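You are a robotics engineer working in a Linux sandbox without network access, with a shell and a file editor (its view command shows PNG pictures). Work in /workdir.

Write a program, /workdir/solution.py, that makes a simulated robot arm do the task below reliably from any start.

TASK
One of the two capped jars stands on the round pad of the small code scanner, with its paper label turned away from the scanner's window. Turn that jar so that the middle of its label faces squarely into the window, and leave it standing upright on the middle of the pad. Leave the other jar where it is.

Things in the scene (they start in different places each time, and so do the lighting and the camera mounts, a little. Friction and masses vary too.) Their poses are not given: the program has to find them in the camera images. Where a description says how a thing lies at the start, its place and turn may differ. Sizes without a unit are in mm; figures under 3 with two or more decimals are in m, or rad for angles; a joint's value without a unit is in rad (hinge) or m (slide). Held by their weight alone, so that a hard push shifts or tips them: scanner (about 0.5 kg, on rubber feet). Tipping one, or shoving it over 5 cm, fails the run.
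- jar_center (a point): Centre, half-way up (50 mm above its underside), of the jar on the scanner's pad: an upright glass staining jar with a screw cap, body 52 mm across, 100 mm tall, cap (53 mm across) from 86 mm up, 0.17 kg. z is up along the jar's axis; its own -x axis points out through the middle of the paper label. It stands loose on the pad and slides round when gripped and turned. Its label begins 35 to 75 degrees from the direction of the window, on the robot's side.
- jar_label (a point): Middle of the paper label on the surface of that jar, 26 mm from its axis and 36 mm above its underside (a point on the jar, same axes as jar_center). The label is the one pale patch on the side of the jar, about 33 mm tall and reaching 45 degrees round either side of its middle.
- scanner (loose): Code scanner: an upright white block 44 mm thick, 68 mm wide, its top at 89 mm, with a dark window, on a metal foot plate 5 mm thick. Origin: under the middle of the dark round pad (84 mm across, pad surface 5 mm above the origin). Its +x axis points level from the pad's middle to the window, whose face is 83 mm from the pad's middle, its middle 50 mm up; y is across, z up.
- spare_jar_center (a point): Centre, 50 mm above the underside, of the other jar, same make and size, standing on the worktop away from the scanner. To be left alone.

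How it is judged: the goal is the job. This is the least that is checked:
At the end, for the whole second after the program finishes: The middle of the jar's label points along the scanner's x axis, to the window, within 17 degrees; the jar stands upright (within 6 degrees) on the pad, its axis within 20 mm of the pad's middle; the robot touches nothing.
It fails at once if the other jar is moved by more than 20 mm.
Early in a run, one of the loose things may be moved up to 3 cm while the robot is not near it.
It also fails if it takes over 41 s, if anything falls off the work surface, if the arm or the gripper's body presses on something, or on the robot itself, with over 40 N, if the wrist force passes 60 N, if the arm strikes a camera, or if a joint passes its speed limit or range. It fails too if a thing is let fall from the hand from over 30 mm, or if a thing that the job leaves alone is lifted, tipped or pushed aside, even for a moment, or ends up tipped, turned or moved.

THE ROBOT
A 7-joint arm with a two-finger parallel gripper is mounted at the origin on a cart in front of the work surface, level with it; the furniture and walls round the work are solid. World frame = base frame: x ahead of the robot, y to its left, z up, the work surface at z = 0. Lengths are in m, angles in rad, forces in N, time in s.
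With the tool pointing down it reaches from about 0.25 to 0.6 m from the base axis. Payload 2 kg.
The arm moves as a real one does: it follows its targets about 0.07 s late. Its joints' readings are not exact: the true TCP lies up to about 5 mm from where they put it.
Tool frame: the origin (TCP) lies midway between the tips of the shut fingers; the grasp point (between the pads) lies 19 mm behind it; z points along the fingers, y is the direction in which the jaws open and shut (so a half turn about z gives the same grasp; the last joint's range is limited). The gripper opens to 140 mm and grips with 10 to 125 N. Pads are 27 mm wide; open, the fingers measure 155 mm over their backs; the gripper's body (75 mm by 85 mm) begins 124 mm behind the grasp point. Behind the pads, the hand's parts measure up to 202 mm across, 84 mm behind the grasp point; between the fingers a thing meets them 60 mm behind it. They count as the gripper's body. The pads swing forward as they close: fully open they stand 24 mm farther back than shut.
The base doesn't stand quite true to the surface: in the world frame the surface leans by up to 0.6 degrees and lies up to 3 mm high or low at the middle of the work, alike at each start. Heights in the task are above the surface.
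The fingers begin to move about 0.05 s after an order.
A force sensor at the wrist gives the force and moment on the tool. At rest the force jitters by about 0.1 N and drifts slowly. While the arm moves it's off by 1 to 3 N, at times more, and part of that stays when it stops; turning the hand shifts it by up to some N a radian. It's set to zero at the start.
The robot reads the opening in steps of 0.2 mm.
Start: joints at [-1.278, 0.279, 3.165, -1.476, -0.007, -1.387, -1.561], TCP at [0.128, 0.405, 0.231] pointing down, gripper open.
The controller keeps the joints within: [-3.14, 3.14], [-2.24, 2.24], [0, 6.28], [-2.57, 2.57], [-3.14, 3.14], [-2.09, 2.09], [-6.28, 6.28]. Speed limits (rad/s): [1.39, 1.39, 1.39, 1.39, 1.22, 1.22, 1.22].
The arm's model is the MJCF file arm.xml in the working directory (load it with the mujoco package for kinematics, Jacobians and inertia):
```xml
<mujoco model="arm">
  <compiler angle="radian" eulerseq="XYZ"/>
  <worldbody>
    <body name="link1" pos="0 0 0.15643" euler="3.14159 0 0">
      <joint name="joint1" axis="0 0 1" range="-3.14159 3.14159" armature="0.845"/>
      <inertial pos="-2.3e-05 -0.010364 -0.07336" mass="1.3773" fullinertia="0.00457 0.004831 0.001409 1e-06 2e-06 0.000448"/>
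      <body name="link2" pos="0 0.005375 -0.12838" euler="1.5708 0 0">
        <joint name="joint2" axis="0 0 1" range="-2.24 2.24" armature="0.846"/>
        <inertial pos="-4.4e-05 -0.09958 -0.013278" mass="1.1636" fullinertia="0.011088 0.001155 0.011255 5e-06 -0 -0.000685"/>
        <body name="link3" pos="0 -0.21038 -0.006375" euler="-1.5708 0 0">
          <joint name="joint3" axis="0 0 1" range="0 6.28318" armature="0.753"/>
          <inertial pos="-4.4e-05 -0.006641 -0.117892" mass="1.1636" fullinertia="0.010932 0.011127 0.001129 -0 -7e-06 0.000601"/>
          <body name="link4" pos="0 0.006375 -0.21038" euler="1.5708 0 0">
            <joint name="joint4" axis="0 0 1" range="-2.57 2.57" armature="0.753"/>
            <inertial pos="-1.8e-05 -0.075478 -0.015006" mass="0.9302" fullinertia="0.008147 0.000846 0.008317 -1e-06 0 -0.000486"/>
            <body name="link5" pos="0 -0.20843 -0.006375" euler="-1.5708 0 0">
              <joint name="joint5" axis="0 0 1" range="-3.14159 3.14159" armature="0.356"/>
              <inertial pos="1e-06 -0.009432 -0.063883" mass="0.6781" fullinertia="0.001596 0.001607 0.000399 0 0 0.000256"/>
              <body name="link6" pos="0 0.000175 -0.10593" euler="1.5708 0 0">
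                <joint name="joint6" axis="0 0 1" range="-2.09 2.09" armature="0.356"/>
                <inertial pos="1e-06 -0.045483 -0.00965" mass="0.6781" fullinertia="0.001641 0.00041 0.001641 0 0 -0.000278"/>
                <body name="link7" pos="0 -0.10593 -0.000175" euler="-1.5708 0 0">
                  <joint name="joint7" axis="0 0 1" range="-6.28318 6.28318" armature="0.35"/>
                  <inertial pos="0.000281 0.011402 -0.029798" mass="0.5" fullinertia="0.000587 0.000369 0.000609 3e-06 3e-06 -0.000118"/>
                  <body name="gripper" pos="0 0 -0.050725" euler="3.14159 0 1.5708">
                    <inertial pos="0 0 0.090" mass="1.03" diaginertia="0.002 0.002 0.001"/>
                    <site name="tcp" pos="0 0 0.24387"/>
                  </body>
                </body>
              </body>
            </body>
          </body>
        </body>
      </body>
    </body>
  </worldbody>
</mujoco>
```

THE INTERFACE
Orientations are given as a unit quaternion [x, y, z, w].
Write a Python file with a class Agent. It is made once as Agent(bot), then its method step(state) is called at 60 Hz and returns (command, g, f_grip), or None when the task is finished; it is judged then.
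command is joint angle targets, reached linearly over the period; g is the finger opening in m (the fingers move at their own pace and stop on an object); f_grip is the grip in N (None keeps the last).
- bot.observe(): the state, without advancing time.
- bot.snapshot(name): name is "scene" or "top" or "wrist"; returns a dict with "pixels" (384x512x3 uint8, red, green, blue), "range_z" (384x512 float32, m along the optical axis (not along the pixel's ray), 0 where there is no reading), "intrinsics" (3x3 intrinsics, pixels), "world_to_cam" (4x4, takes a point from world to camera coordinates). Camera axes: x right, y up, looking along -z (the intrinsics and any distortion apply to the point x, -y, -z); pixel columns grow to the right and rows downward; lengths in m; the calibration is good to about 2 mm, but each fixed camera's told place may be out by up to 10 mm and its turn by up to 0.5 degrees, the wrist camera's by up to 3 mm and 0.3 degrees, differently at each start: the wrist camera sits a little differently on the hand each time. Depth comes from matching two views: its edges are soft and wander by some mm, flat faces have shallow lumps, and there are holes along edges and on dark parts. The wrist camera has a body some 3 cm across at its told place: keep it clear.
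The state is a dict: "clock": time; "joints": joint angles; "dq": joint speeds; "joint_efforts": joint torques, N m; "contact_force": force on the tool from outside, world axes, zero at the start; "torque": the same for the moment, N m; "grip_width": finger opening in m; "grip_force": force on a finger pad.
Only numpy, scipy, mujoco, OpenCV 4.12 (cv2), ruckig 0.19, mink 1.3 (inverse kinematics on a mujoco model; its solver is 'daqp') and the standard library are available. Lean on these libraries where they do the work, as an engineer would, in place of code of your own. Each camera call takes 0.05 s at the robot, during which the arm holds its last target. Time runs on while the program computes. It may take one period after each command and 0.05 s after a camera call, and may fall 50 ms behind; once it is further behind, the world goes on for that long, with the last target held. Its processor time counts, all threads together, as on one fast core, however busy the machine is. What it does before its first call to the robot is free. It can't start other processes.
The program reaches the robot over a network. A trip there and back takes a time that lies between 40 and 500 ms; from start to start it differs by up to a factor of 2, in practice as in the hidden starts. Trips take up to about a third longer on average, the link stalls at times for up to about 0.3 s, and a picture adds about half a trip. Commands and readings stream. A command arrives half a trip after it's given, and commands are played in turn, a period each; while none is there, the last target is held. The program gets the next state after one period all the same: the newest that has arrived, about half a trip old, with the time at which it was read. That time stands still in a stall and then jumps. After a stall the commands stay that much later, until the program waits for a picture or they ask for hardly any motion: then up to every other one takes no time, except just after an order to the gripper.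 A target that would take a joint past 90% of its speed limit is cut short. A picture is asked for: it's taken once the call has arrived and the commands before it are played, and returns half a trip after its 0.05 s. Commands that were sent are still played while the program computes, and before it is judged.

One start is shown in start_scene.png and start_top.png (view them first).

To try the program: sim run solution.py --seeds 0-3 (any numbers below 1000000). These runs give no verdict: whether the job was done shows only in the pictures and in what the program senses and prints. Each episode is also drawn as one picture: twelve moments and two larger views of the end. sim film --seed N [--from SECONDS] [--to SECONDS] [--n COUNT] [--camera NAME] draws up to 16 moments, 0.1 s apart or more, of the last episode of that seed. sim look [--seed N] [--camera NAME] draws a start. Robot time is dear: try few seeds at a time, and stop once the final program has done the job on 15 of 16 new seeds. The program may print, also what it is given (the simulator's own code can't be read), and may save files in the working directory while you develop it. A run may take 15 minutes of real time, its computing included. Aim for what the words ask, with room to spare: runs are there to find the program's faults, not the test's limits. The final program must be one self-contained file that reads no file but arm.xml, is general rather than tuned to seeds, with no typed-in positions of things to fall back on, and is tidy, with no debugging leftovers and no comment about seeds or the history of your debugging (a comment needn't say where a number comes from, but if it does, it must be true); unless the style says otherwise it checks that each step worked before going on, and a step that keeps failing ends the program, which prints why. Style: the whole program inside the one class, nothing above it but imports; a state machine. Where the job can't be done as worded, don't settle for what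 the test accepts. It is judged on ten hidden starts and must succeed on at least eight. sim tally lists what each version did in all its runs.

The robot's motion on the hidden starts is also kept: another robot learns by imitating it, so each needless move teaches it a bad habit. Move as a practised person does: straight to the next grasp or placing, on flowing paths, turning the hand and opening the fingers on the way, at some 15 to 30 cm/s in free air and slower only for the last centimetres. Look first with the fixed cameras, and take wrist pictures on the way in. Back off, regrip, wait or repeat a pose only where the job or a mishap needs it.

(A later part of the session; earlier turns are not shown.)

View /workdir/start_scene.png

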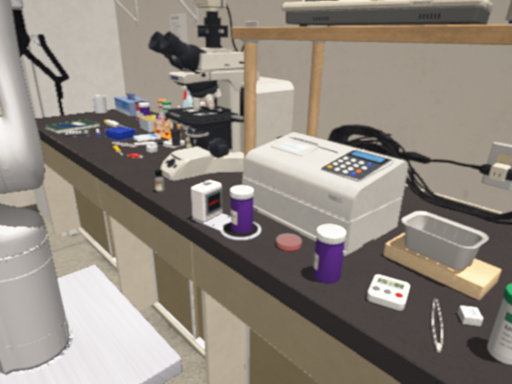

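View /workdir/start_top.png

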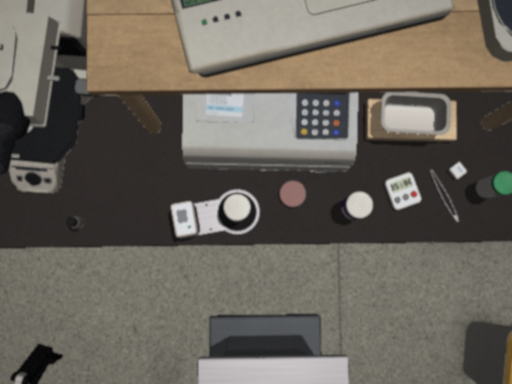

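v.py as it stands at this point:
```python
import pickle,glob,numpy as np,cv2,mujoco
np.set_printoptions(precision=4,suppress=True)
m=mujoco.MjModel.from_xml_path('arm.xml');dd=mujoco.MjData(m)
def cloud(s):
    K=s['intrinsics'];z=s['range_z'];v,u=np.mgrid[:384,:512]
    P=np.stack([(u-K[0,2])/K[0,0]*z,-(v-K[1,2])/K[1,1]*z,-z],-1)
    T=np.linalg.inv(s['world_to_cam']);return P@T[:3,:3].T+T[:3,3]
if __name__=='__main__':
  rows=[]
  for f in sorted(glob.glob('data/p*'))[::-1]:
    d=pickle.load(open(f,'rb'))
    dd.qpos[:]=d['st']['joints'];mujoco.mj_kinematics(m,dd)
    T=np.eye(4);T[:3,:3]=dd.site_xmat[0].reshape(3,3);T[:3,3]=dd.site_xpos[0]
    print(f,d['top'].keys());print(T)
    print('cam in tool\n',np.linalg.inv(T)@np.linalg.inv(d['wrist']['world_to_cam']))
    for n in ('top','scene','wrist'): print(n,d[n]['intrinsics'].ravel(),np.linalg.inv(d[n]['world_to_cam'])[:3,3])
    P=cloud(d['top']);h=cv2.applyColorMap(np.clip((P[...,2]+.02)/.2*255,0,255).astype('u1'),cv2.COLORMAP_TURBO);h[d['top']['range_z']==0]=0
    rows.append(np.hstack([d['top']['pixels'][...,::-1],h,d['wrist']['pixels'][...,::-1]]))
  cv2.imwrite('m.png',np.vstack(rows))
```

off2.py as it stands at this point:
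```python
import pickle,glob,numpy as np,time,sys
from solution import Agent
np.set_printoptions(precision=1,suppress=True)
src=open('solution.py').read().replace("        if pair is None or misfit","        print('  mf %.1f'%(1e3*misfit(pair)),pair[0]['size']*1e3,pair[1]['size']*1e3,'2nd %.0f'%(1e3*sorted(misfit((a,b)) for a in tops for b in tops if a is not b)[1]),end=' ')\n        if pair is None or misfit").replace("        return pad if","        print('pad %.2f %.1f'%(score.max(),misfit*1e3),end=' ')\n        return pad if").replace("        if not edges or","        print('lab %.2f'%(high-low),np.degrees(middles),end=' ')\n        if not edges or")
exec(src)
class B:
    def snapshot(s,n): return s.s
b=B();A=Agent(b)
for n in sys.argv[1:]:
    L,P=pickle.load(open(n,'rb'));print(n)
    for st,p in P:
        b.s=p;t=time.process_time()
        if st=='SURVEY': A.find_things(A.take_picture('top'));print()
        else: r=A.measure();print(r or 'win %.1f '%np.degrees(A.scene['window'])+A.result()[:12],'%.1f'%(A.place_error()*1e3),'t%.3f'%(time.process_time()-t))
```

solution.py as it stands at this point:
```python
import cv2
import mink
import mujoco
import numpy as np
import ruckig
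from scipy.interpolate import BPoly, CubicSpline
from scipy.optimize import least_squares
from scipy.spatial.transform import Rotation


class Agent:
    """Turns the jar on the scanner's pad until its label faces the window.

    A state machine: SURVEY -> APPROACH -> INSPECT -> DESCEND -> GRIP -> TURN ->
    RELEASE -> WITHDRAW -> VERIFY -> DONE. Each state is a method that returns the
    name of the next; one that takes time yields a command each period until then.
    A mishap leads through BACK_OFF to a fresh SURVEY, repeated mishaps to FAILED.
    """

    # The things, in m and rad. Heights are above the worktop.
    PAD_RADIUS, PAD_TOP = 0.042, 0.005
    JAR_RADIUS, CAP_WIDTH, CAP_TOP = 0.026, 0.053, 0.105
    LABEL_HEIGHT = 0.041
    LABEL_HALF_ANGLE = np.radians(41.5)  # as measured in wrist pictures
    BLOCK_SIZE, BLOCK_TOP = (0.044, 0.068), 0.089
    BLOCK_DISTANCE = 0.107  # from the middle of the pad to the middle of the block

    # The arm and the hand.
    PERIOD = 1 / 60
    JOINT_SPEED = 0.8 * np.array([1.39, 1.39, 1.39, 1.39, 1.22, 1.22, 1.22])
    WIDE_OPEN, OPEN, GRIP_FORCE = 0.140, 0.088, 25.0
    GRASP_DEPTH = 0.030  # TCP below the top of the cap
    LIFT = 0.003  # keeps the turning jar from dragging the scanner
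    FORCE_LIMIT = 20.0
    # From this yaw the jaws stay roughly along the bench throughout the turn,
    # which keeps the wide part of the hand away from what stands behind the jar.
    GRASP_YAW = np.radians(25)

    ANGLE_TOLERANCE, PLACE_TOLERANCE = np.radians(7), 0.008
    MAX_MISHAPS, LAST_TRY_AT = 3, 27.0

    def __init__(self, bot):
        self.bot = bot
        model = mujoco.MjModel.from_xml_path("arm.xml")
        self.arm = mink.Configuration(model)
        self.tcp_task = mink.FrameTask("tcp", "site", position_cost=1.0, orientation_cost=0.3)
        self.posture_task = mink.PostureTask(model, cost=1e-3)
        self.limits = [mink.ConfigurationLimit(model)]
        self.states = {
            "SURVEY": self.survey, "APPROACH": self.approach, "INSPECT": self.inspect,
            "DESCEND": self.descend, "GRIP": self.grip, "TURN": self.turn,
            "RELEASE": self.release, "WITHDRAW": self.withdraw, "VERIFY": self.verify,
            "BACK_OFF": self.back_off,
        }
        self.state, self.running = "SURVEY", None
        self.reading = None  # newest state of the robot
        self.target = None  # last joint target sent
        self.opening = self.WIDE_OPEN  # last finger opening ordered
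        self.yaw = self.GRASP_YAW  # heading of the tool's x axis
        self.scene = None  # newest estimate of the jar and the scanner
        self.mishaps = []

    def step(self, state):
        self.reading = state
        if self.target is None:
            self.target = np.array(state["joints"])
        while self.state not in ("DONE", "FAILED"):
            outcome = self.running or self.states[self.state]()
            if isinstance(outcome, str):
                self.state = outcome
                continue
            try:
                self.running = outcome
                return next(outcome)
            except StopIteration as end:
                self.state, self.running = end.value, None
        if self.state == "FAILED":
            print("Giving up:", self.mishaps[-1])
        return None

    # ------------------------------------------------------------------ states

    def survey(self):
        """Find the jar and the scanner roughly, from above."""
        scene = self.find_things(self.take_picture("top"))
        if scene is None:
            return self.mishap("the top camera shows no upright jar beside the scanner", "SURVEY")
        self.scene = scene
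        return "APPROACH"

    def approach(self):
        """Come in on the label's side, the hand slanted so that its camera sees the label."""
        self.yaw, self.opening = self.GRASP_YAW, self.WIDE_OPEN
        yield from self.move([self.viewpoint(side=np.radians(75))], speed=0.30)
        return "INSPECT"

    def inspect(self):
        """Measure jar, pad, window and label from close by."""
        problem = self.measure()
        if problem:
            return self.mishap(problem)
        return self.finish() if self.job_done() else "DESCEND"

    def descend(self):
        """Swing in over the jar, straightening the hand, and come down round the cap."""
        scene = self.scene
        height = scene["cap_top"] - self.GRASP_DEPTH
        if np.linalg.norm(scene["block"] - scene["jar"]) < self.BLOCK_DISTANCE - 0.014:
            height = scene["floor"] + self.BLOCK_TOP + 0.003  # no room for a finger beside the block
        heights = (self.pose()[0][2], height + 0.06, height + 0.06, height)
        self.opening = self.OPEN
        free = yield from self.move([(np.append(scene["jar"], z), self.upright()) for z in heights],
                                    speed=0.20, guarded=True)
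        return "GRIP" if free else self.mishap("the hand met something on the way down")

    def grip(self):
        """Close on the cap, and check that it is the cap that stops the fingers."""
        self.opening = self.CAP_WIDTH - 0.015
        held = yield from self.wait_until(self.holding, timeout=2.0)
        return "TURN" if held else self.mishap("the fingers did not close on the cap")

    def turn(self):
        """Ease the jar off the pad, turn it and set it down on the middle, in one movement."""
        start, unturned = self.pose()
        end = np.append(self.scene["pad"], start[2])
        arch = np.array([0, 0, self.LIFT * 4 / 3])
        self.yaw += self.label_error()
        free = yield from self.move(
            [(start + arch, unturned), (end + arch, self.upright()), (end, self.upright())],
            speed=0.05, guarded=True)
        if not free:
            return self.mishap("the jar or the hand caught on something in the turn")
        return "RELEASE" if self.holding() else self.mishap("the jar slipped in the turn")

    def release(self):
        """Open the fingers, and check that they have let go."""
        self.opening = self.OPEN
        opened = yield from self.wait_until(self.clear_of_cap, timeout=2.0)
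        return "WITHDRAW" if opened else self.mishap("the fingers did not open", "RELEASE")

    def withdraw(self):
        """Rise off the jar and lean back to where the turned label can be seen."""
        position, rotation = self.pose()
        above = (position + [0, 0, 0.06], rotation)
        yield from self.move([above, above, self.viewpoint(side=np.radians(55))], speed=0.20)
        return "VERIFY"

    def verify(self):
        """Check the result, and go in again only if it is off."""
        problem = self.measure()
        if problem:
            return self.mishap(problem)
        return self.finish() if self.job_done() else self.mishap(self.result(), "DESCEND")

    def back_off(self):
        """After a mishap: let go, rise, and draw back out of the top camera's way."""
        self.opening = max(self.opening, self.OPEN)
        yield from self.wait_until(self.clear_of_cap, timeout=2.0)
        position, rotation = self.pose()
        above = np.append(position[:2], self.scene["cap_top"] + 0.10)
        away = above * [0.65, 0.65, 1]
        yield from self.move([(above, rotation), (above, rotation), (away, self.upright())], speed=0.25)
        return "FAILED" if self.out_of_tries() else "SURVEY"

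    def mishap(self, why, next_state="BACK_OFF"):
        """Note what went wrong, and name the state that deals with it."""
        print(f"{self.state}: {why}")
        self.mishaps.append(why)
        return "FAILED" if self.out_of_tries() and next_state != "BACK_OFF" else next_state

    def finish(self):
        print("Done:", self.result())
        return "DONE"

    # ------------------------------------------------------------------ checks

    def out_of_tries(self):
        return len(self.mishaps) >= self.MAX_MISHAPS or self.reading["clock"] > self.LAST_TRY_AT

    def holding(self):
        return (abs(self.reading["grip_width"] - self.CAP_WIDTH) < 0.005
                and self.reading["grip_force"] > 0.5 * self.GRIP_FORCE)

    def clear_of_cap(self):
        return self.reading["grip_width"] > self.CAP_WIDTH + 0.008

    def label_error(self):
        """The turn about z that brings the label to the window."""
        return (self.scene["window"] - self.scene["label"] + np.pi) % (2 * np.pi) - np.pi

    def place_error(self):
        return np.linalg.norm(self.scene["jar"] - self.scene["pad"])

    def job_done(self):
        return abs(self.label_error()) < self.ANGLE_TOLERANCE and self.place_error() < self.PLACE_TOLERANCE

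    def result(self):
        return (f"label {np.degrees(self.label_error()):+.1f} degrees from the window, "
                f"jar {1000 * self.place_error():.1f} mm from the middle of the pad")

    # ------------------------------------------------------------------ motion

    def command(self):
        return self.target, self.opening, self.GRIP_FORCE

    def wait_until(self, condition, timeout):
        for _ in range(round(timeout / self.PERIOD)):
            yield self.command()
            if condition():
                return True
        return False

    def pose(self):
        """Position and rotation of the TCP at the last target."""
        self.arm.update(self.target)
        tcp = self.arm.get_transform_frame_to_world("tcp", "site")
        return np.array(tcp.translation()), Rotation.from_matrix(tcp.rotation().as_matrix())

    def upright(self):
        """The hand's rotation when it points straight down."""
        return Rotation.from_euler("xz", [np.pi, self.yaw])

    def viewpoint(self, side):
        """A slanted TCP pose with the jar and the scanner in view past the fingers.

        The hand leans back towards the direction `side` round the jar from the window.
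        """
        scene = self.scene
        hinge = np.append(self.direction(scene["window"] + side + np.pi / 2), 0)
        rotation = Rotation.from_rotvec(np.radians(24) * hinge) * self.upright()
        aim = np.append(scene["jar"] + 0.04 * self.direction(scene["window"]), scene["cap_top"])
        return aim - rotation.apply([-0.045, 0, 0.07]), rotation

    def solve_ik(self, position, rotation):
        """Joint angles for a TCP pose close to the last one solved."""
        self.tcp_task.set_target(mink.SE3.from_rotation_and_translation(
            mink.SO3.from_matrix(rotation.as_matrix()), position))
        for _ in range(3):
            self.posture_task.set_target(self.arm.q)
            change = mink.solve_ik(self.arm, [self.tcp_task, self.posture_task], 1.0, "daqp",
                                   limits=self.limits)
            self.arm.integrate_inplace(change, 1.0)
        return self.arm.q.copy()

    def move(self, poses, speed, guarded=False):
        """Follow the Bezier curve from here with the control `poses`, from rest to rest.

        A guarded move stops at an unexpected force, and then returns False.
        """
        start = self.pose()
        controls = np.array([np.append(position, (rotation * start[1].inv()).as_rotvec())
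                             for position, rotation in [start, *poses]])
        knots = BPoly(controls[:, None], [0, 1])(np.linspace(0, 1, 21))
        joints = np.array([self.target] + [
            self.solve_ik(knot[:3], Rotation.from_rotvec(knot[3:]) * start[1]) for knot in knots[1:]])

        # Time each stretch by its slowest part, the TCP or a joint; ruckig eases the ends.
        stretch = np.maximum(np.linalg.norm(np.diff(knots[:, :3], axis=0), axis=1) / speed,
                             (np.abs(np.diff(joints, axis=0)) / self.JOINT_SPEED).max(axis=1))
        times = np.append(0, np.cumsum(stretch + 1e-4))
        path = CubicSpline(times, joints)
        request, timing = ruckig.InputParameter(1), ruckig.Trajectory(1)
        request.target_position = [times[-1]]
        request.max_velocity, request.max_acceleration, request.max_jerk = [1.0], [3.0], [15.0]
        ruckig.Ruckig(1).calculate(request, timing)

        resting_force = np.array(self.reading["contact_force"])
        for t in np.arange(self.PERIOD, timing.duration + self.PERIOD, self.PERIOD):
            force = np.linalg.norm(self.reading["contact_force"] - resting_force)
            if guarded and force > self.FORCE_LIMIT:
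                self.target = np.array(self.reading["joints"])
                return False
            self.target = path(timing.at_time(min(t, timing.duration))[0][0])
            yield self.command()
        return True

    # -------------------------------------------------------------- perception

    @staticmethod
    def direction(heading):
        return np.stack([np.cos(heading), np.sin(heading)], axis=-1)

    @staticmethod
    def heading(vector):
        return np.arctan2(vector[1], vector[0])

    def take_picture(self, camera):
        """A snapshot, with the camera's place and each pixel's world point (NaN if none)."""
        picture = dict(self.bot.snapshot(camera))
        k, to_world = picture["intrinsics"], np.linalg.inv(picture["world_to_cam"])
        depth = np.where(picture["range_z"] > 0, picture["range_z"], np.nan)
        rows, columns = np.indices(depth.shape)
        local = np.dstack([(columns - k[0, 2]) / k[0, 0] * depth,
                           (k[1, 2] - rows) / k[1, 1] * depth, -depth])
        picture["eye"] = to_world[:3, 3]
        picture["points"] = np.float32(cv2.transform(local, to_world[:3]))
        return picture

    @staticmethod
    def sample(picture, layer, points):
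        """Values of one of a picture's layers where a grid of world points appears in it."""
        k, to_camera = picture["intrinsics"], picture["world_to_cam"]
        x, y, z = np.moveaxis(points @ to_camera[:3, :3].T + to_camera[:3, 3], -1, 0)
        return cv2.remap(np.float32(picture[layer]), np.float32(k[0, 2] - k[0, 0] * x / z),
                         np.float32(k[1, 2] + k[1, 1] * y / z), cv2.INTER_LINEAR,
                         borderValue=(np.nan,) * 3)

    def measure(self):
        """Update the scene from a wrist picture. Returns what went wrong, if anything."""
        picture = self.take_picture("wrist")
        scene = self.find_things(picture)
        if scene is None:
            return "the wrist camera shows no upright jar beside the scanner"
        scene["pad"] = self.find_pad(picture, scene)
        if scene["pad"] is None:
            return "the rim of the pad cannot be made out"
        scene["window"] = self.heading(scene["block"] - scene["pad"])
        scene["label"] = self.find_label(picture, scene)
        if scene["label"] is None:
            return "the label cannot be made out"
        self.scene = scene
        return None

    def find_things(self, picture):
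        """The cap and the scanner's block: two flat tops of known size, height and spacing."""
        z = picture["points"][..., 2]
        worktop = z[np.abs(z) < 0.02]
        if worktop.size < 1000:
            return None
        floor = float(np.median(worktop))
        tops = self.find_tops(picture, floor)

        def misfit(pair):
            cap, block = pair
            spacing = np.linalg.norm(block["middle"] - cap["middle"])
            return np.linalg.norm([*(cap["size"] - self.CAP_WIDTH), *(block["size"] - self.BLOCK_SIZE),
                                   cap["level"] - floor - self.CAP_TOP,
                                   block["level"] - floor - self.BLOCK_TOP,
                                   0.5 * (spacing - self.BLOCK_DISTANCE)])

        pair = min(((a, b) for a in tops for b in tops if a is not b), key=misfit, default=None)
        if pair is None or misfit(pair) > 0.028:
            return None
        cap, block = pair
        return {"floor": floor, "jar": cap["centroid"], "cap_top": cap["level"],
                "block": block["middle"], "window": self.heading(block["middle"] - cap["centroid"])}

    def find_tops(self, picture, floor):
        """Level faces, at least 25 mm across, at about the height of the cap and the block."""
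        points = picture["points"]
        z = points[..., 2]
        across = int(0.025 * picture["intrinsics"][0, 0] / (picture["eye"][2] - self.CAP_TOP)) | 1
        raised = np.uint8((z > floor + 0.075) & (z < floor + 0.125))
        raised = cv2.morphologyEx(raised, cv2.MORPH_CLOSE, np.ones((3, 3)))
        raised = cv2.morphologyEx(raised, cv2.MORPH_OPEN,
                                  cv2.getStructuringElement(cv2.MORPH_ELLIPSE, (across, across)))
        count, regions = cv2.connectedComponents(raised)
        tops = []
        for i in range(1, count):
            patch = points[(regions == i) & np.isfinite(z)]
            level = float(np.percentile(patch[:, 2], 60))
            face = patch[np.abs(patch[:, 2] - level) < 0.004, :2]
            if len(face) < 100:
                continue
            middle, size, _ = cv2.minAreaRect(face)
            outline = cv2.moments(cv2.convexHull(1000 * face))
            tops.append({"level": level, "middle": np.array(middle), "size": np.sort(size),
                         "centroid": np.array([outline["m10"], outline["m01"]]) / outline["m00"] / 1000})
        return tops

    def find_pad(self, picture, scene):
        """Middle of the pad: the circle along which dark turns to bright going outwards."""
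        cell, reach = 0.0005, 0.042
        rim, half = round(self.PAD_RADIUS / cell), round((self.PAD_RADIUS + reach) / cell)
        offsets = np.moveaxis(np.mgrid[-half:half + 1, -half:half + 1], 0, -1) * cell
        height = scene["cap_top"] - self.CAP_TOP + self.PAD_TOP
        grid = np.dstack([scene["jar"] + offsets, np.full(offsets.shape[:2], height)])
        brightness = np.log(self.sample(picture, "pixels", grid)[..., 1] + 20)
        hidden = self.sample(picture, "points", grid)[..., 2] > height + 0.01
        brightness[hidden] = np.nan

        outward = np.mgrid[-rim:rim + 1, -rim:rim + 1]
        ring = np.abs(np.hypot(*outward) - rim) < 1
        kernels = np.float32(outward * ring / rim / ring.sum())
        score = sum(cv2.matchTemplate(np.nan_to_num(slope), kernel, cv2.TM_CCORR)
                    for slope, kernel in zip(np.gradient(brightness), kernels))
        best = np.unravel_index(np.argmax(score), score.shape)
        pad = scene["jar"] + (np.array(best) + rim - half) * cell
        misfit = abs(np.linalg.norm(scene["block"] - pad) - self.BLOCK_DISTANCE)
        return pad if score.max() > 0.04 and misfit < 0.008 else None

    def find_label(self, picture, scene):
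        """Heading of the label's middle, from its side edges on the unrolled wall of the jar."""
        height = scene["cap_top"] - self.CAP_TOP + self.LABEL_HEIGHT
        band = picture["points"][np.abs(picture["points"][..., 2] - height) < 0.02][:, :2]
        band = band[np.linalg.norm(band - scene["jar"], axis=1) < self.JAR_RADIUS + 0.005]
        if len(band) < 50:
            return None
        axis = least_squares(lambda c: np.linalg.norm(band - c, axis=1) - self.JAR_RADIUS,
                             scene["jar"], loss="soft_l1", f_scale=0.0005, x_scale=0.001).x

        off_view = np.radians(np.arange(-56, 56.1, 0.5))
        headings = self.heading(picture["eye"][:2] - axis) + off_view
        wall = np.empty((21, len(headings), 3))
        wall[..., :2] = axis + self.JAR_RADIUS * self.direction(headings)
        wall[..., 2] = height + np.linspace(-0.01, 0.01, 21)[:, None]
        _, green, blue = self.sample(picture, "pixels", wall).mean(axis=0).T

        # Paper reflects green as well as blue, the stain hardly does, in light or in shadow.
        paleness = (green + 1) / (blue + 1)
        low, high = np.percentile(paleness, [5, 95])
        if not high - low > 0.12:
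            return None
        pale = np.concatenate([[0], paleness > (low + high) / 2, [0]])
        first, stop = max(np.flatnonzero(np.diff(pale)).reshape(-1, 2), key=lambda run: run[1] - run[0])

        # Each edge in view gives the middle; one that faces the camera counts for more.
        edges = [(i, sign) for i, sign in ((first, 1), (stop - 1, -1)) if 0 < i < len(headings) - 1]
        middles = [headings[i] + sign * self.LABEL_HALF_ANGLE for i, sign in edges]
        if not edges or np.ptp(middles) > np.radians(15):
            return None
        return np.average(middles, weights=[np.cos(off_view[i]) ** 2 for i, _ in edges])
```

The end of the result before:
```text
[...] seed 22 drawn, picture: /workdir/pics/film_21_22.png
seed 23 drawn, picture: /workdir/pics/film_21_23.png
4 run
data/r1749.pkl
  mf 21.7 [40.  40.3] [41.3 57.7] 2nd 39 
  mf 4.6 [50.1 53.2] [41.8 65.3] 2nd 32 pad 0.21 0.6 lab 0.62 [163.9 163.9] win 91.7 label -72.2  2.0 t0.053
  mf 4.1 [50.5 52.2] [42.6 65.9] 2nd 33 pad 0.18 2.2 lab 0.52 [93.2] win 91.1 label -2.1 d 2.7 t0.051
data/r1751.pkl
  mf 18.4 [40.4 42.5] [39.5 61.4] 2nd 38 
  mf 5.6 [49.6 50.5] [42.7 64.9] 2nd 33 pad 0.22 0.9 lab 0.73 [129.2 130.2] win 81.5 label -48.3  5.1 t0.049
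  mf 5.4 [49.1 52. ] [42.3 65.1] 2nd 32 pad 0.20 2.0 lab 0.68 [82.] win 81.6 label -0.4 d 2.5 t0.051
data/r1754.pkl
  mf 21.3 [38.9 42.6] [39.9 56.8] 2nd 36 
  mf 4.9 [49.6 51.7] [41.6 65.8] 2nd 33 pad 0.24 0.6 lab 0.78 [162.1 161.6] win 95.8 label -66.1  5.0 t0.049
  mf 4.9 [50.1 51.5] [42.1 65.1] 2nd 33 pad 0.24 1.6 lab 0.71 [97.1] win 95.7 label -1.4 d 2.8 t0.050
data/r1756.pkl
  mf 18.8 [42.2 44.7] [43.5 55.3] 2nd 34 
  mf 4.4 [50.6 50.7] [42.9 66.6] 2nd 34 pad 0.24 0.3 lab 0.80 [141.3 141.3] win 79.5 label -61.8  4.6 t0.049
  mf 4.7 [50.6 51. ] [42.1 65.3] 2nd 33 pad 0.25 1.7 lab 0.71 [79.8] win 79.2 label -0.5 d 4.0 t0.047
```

```bash
cd /workdir; python - <<'E'
s=open('solution.py').read()
s=s.replace('self.find_things(self.take_picture("top"))','self.find_things(self.take_picture("top"), blur=0.010)')
s=s.replace('self.find_things(picture)','self.find_things(picture, blur=0.004)')
s=s.replace('''def find_things(self, picture):
        """The cap and the scanner's block: two flat tops of known size, height and spacing."""''','''def find_things(self, picture, blur):
        """The cap and the scanner's block: two flat tops of known size, height and spacing.

        `blur` is how far the camera's depth rounds off an edge, which sets the tolerances.
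        """''')
s=s.replace('find_tops(picture, floor)','find_tops(picture, floor, blur)').replace('find_tops(self, picture, floor)','find_tops(self, picture, floor, blur)')
s=s.replace('misfit(pair) > 0.028','misfit(pair) > 0.01 + 1.7 * blur').replace('level) < 0.004, :2]','level) < blur, :2]')
open('solution.py','w').write(s)
E
sed -i "s/A.take_picture('top'))/A.take_picture('top'),.01)/" off2.py; python off2.py data/r140*.pkl data/r17*.pkl | grep -v pad
cat > clr.py <<'E'
from v import *
from scipy.spatial import cKDTree
from solution import Agent
import itertools
Q=[]
for f in glob.glob('data/p*'):
    d=pickle.load(open(f,'rb'))
    for n in('top','scene'):
        z=d[n]['range_z'];ok=(z>0)&(cv2.dilate(z,np.ones((3,3)))-cv2.erode(z,np.ones((3,3)))<.03);P=cloud(d[n])[ok]
        Q.append(P[(P[:,2]>.125)&(P[:,0]>.4)&(P[:,0]<.8)&(abs(P[:,1])<.8)])
Q=np.vstack(Q);T=cKDTree(Q)
for x,y,w,l in itertools.product((.45,.49),(.11,.27),(73,107),(35,75)):
    A=Agent(None);A.target=np.array([-1.278,0.279,3.165,-1.476,-0.007,-1.387,-1.561]);A.reading={'contact_force':np.zeros(3),'grip_width':.053,'grip_force':25}
    j=np.array([x,y]);w=np.radians(w);A.scene=dict(jar=j,pad=j,window=w,label=w+np.radians(l),cap_top=.103,floor=-.002,block=j+.107*A.direction(w))
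    out=[]
    for st in('approach','descend','turn','withdraw'):
        best=(1,'');n=0;prev=A.target;vm=0
        for q,g,_ in getattr(A,st)():
            n+=1;vm=max(vm,(abs(q-prev)*60/A.JOINT_SPEED*.8).max());prev=q
            if n%4: continue
            dd.qpos[:]=q;mujoco.mj_kinematics(m,dd);p=dd.site_xpos[0];R=dd.site_xmat[0].reshape(3,3)
            ch=[dd.xpos[4],dd.xpos[6],dd.xpos[7],p-.143*R[:,2]]
            a=np.vstack([np.linspace(ch[i],ch[i+1],8) for i in range(3)])
            hw=.027 if st=='turn' else g/2
            h=np.array([p+R@[0,s*(hw+o),-z] for s in(1,-1) for o,z in((0,.01),(0,.04),(.012,.065),(.03,.085),(.035,.103),(.02,.125))])
            best=min(best,(T.query(a)[0].min()-.048,'arm'),(T.query(h)[0].min()-.018,'hand'))
        out.append('%s %3.0f %s %.1fs v%.2f'%(st[:4],best[0]*1e3,best[1],n/60,vm))
    print(x,y,round(np.degrees(w)),l,' | '.join(out))
E
python clr.py
python -c "
import cv2,numpy as np,glob,pickle
D=[pickle.load(open(f,'rb'))[1] for f in sorted(glob.glob('data/r17*'))]
cv2.imwrite('m.png',np.hstack([np.vstack([p['pixels'][:300,50:460,::-1] for s,p in d[1:]]) for d in D]))"
```

View /workdir/m.png

View /workdir/pics/film_21_23.png

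```text
data/r1402.pkl
  mf 13.8 [44.4 46.4] [43.6 60.8] 2nd 33 
data/r1407.pkl
  mf 12.0 [44.4 46.6] [42.6 62.9] 2nd 35 
data/r1408.pkl
  mf 8.0 [48.1 48.4] [42.3 64.8] 2nd 33 
data/r1409.pkl
  mf 14.9 [44.7 46.4] [39.9 59.8] 2nd 35 
  mf 27.7 [49.4 52.2] [35.9 41.8] 2nd 35 the wrist camera shows no upright jar beside the scanner 3.0 t0.024
data/r1749.pkl
  mf 16.5 [42.9 43.2] [44.6 61.1] 2nd 37 
data/r1751.pkl
  mf 12.6 [42.6 46.8] [42.9 65.1] 2nd 35 
data/r1754.pkl
  mf 15.9 [40.9 44.8] [45.3 62. ] 2nd 34 
data/r1756.pkl
  mf 15.0 [45.3 47.4] [45.9 56.7] 2nd 32 
0.45 0.11 73 35 appr  73 hand 1.9s v0.26 | desc  58 hand 1.5s v0.80 | turn  64 hand 1.1s v0.80 | with  67 hand 1.3s v0.80
0.45 0.11 73 75 appr  73 hand 1.9s v0.26 | desc  58 hand 1.5s v0.80 | turn  50 hand 1.7s v0.80 | with  37 hand 1.3s v0.80
0.45 0.11 107 35 appr  91 hand 1.9s v0.46 | desc  58 hand 1.5s v0.81 | turn  64 hand 1.1s v0.80 | with  77 hand 1.4s v0.81
0.45 0.11 107 75 appr  91 hand 1.9s v0.46 | desc  58 hand 1.5s v0.81 | turn  50 hand 1.7s v0.80 | with  37 hand 1.5s v0.81
0.45 0.27 73 35 appr  55 arm 1.7s v0.32 | desc  55 arm 1.4s v0.80 | turn  80 hand 1.1s v0.80 | with  26 arm 1.2s v0.71
0.45 0.27 73 75 appr  55 arm 1.7s v0.32 | desc  55 arm 1.4s v0.80 | turn  77 hand 1.7s v0.80 | with  52 arm 1.1s v0.79
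0.45 0.27 107 35 appr 108 hand 1.6s v0.42 | desc  68 hand 1.4s v0.81 | turn  80 hand 1.1s v0.80 | with  79 hand 1.3s v0.80
0.45 0.27 107 75 appr 108 hand 1.6s v0.42 | desc  68 hand 1.4s v0.81 | turn  77 hand 1.7s v0.80 | with  59 hand 1.3s v0.80
0.49 0.11 73 35 appr  49 hand 2.0s v0.24 | desc  21 hand 1.5s v0.80 | turn  27 hand 1.1s v0.80 | with  33 hand 1.2s v0.80
0.49 0.11 73 75 appr  49 hand 2.0s v0.24 | desc  21 hand 1.5s v0.80 | turn  15 hand 1.7s v0.80 | with   5 hand 1.2s v0.81
0.49 0.11 107 35 appr  61 hand 2.0s v0.42 | desc  21 hand 1.5s v0.80 | turn  27 hand 1.1s v0.80 | with  38 hand 1.4s v0.80
0.49 0.11 107 75 appr  61 hand 2.0s v0.42 | desc  21 hand 1.5s v0.80 | turn  15 hand 1.7s v0.80 | with   5 hand 1.4s v0.80
0.49 0.27 73 35 appr  20 arm 1.9s v0.38 | desc  20 arm 1.3s v0.75 | turn  48 hand 1.1s v0.80 | with  -9 arm 1.2s v0.64
0.49 0.27 73 75 appr  20 arm 1.9s v0.38 | desc  20 arm 1.3s v0.75 | turn  48 hand 1.7s v0.80 | with  18 arm 1.1s v0.74
0.49 0.27 107 35 appr  69 hand 1.8s v0.37 | desc  35 hand 1.4s v0.81 | turn  48 hand 1.1s v0.80 | with  45 hand 1.2s v0.80
0.49 0.27 107 75 appr  69 hand 1.8s v0.37 | desc  35 hand 1.4s v0.81 | turn  48 hand 1.7s v0.80 | with  34 hand 1.3s v0.80
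```

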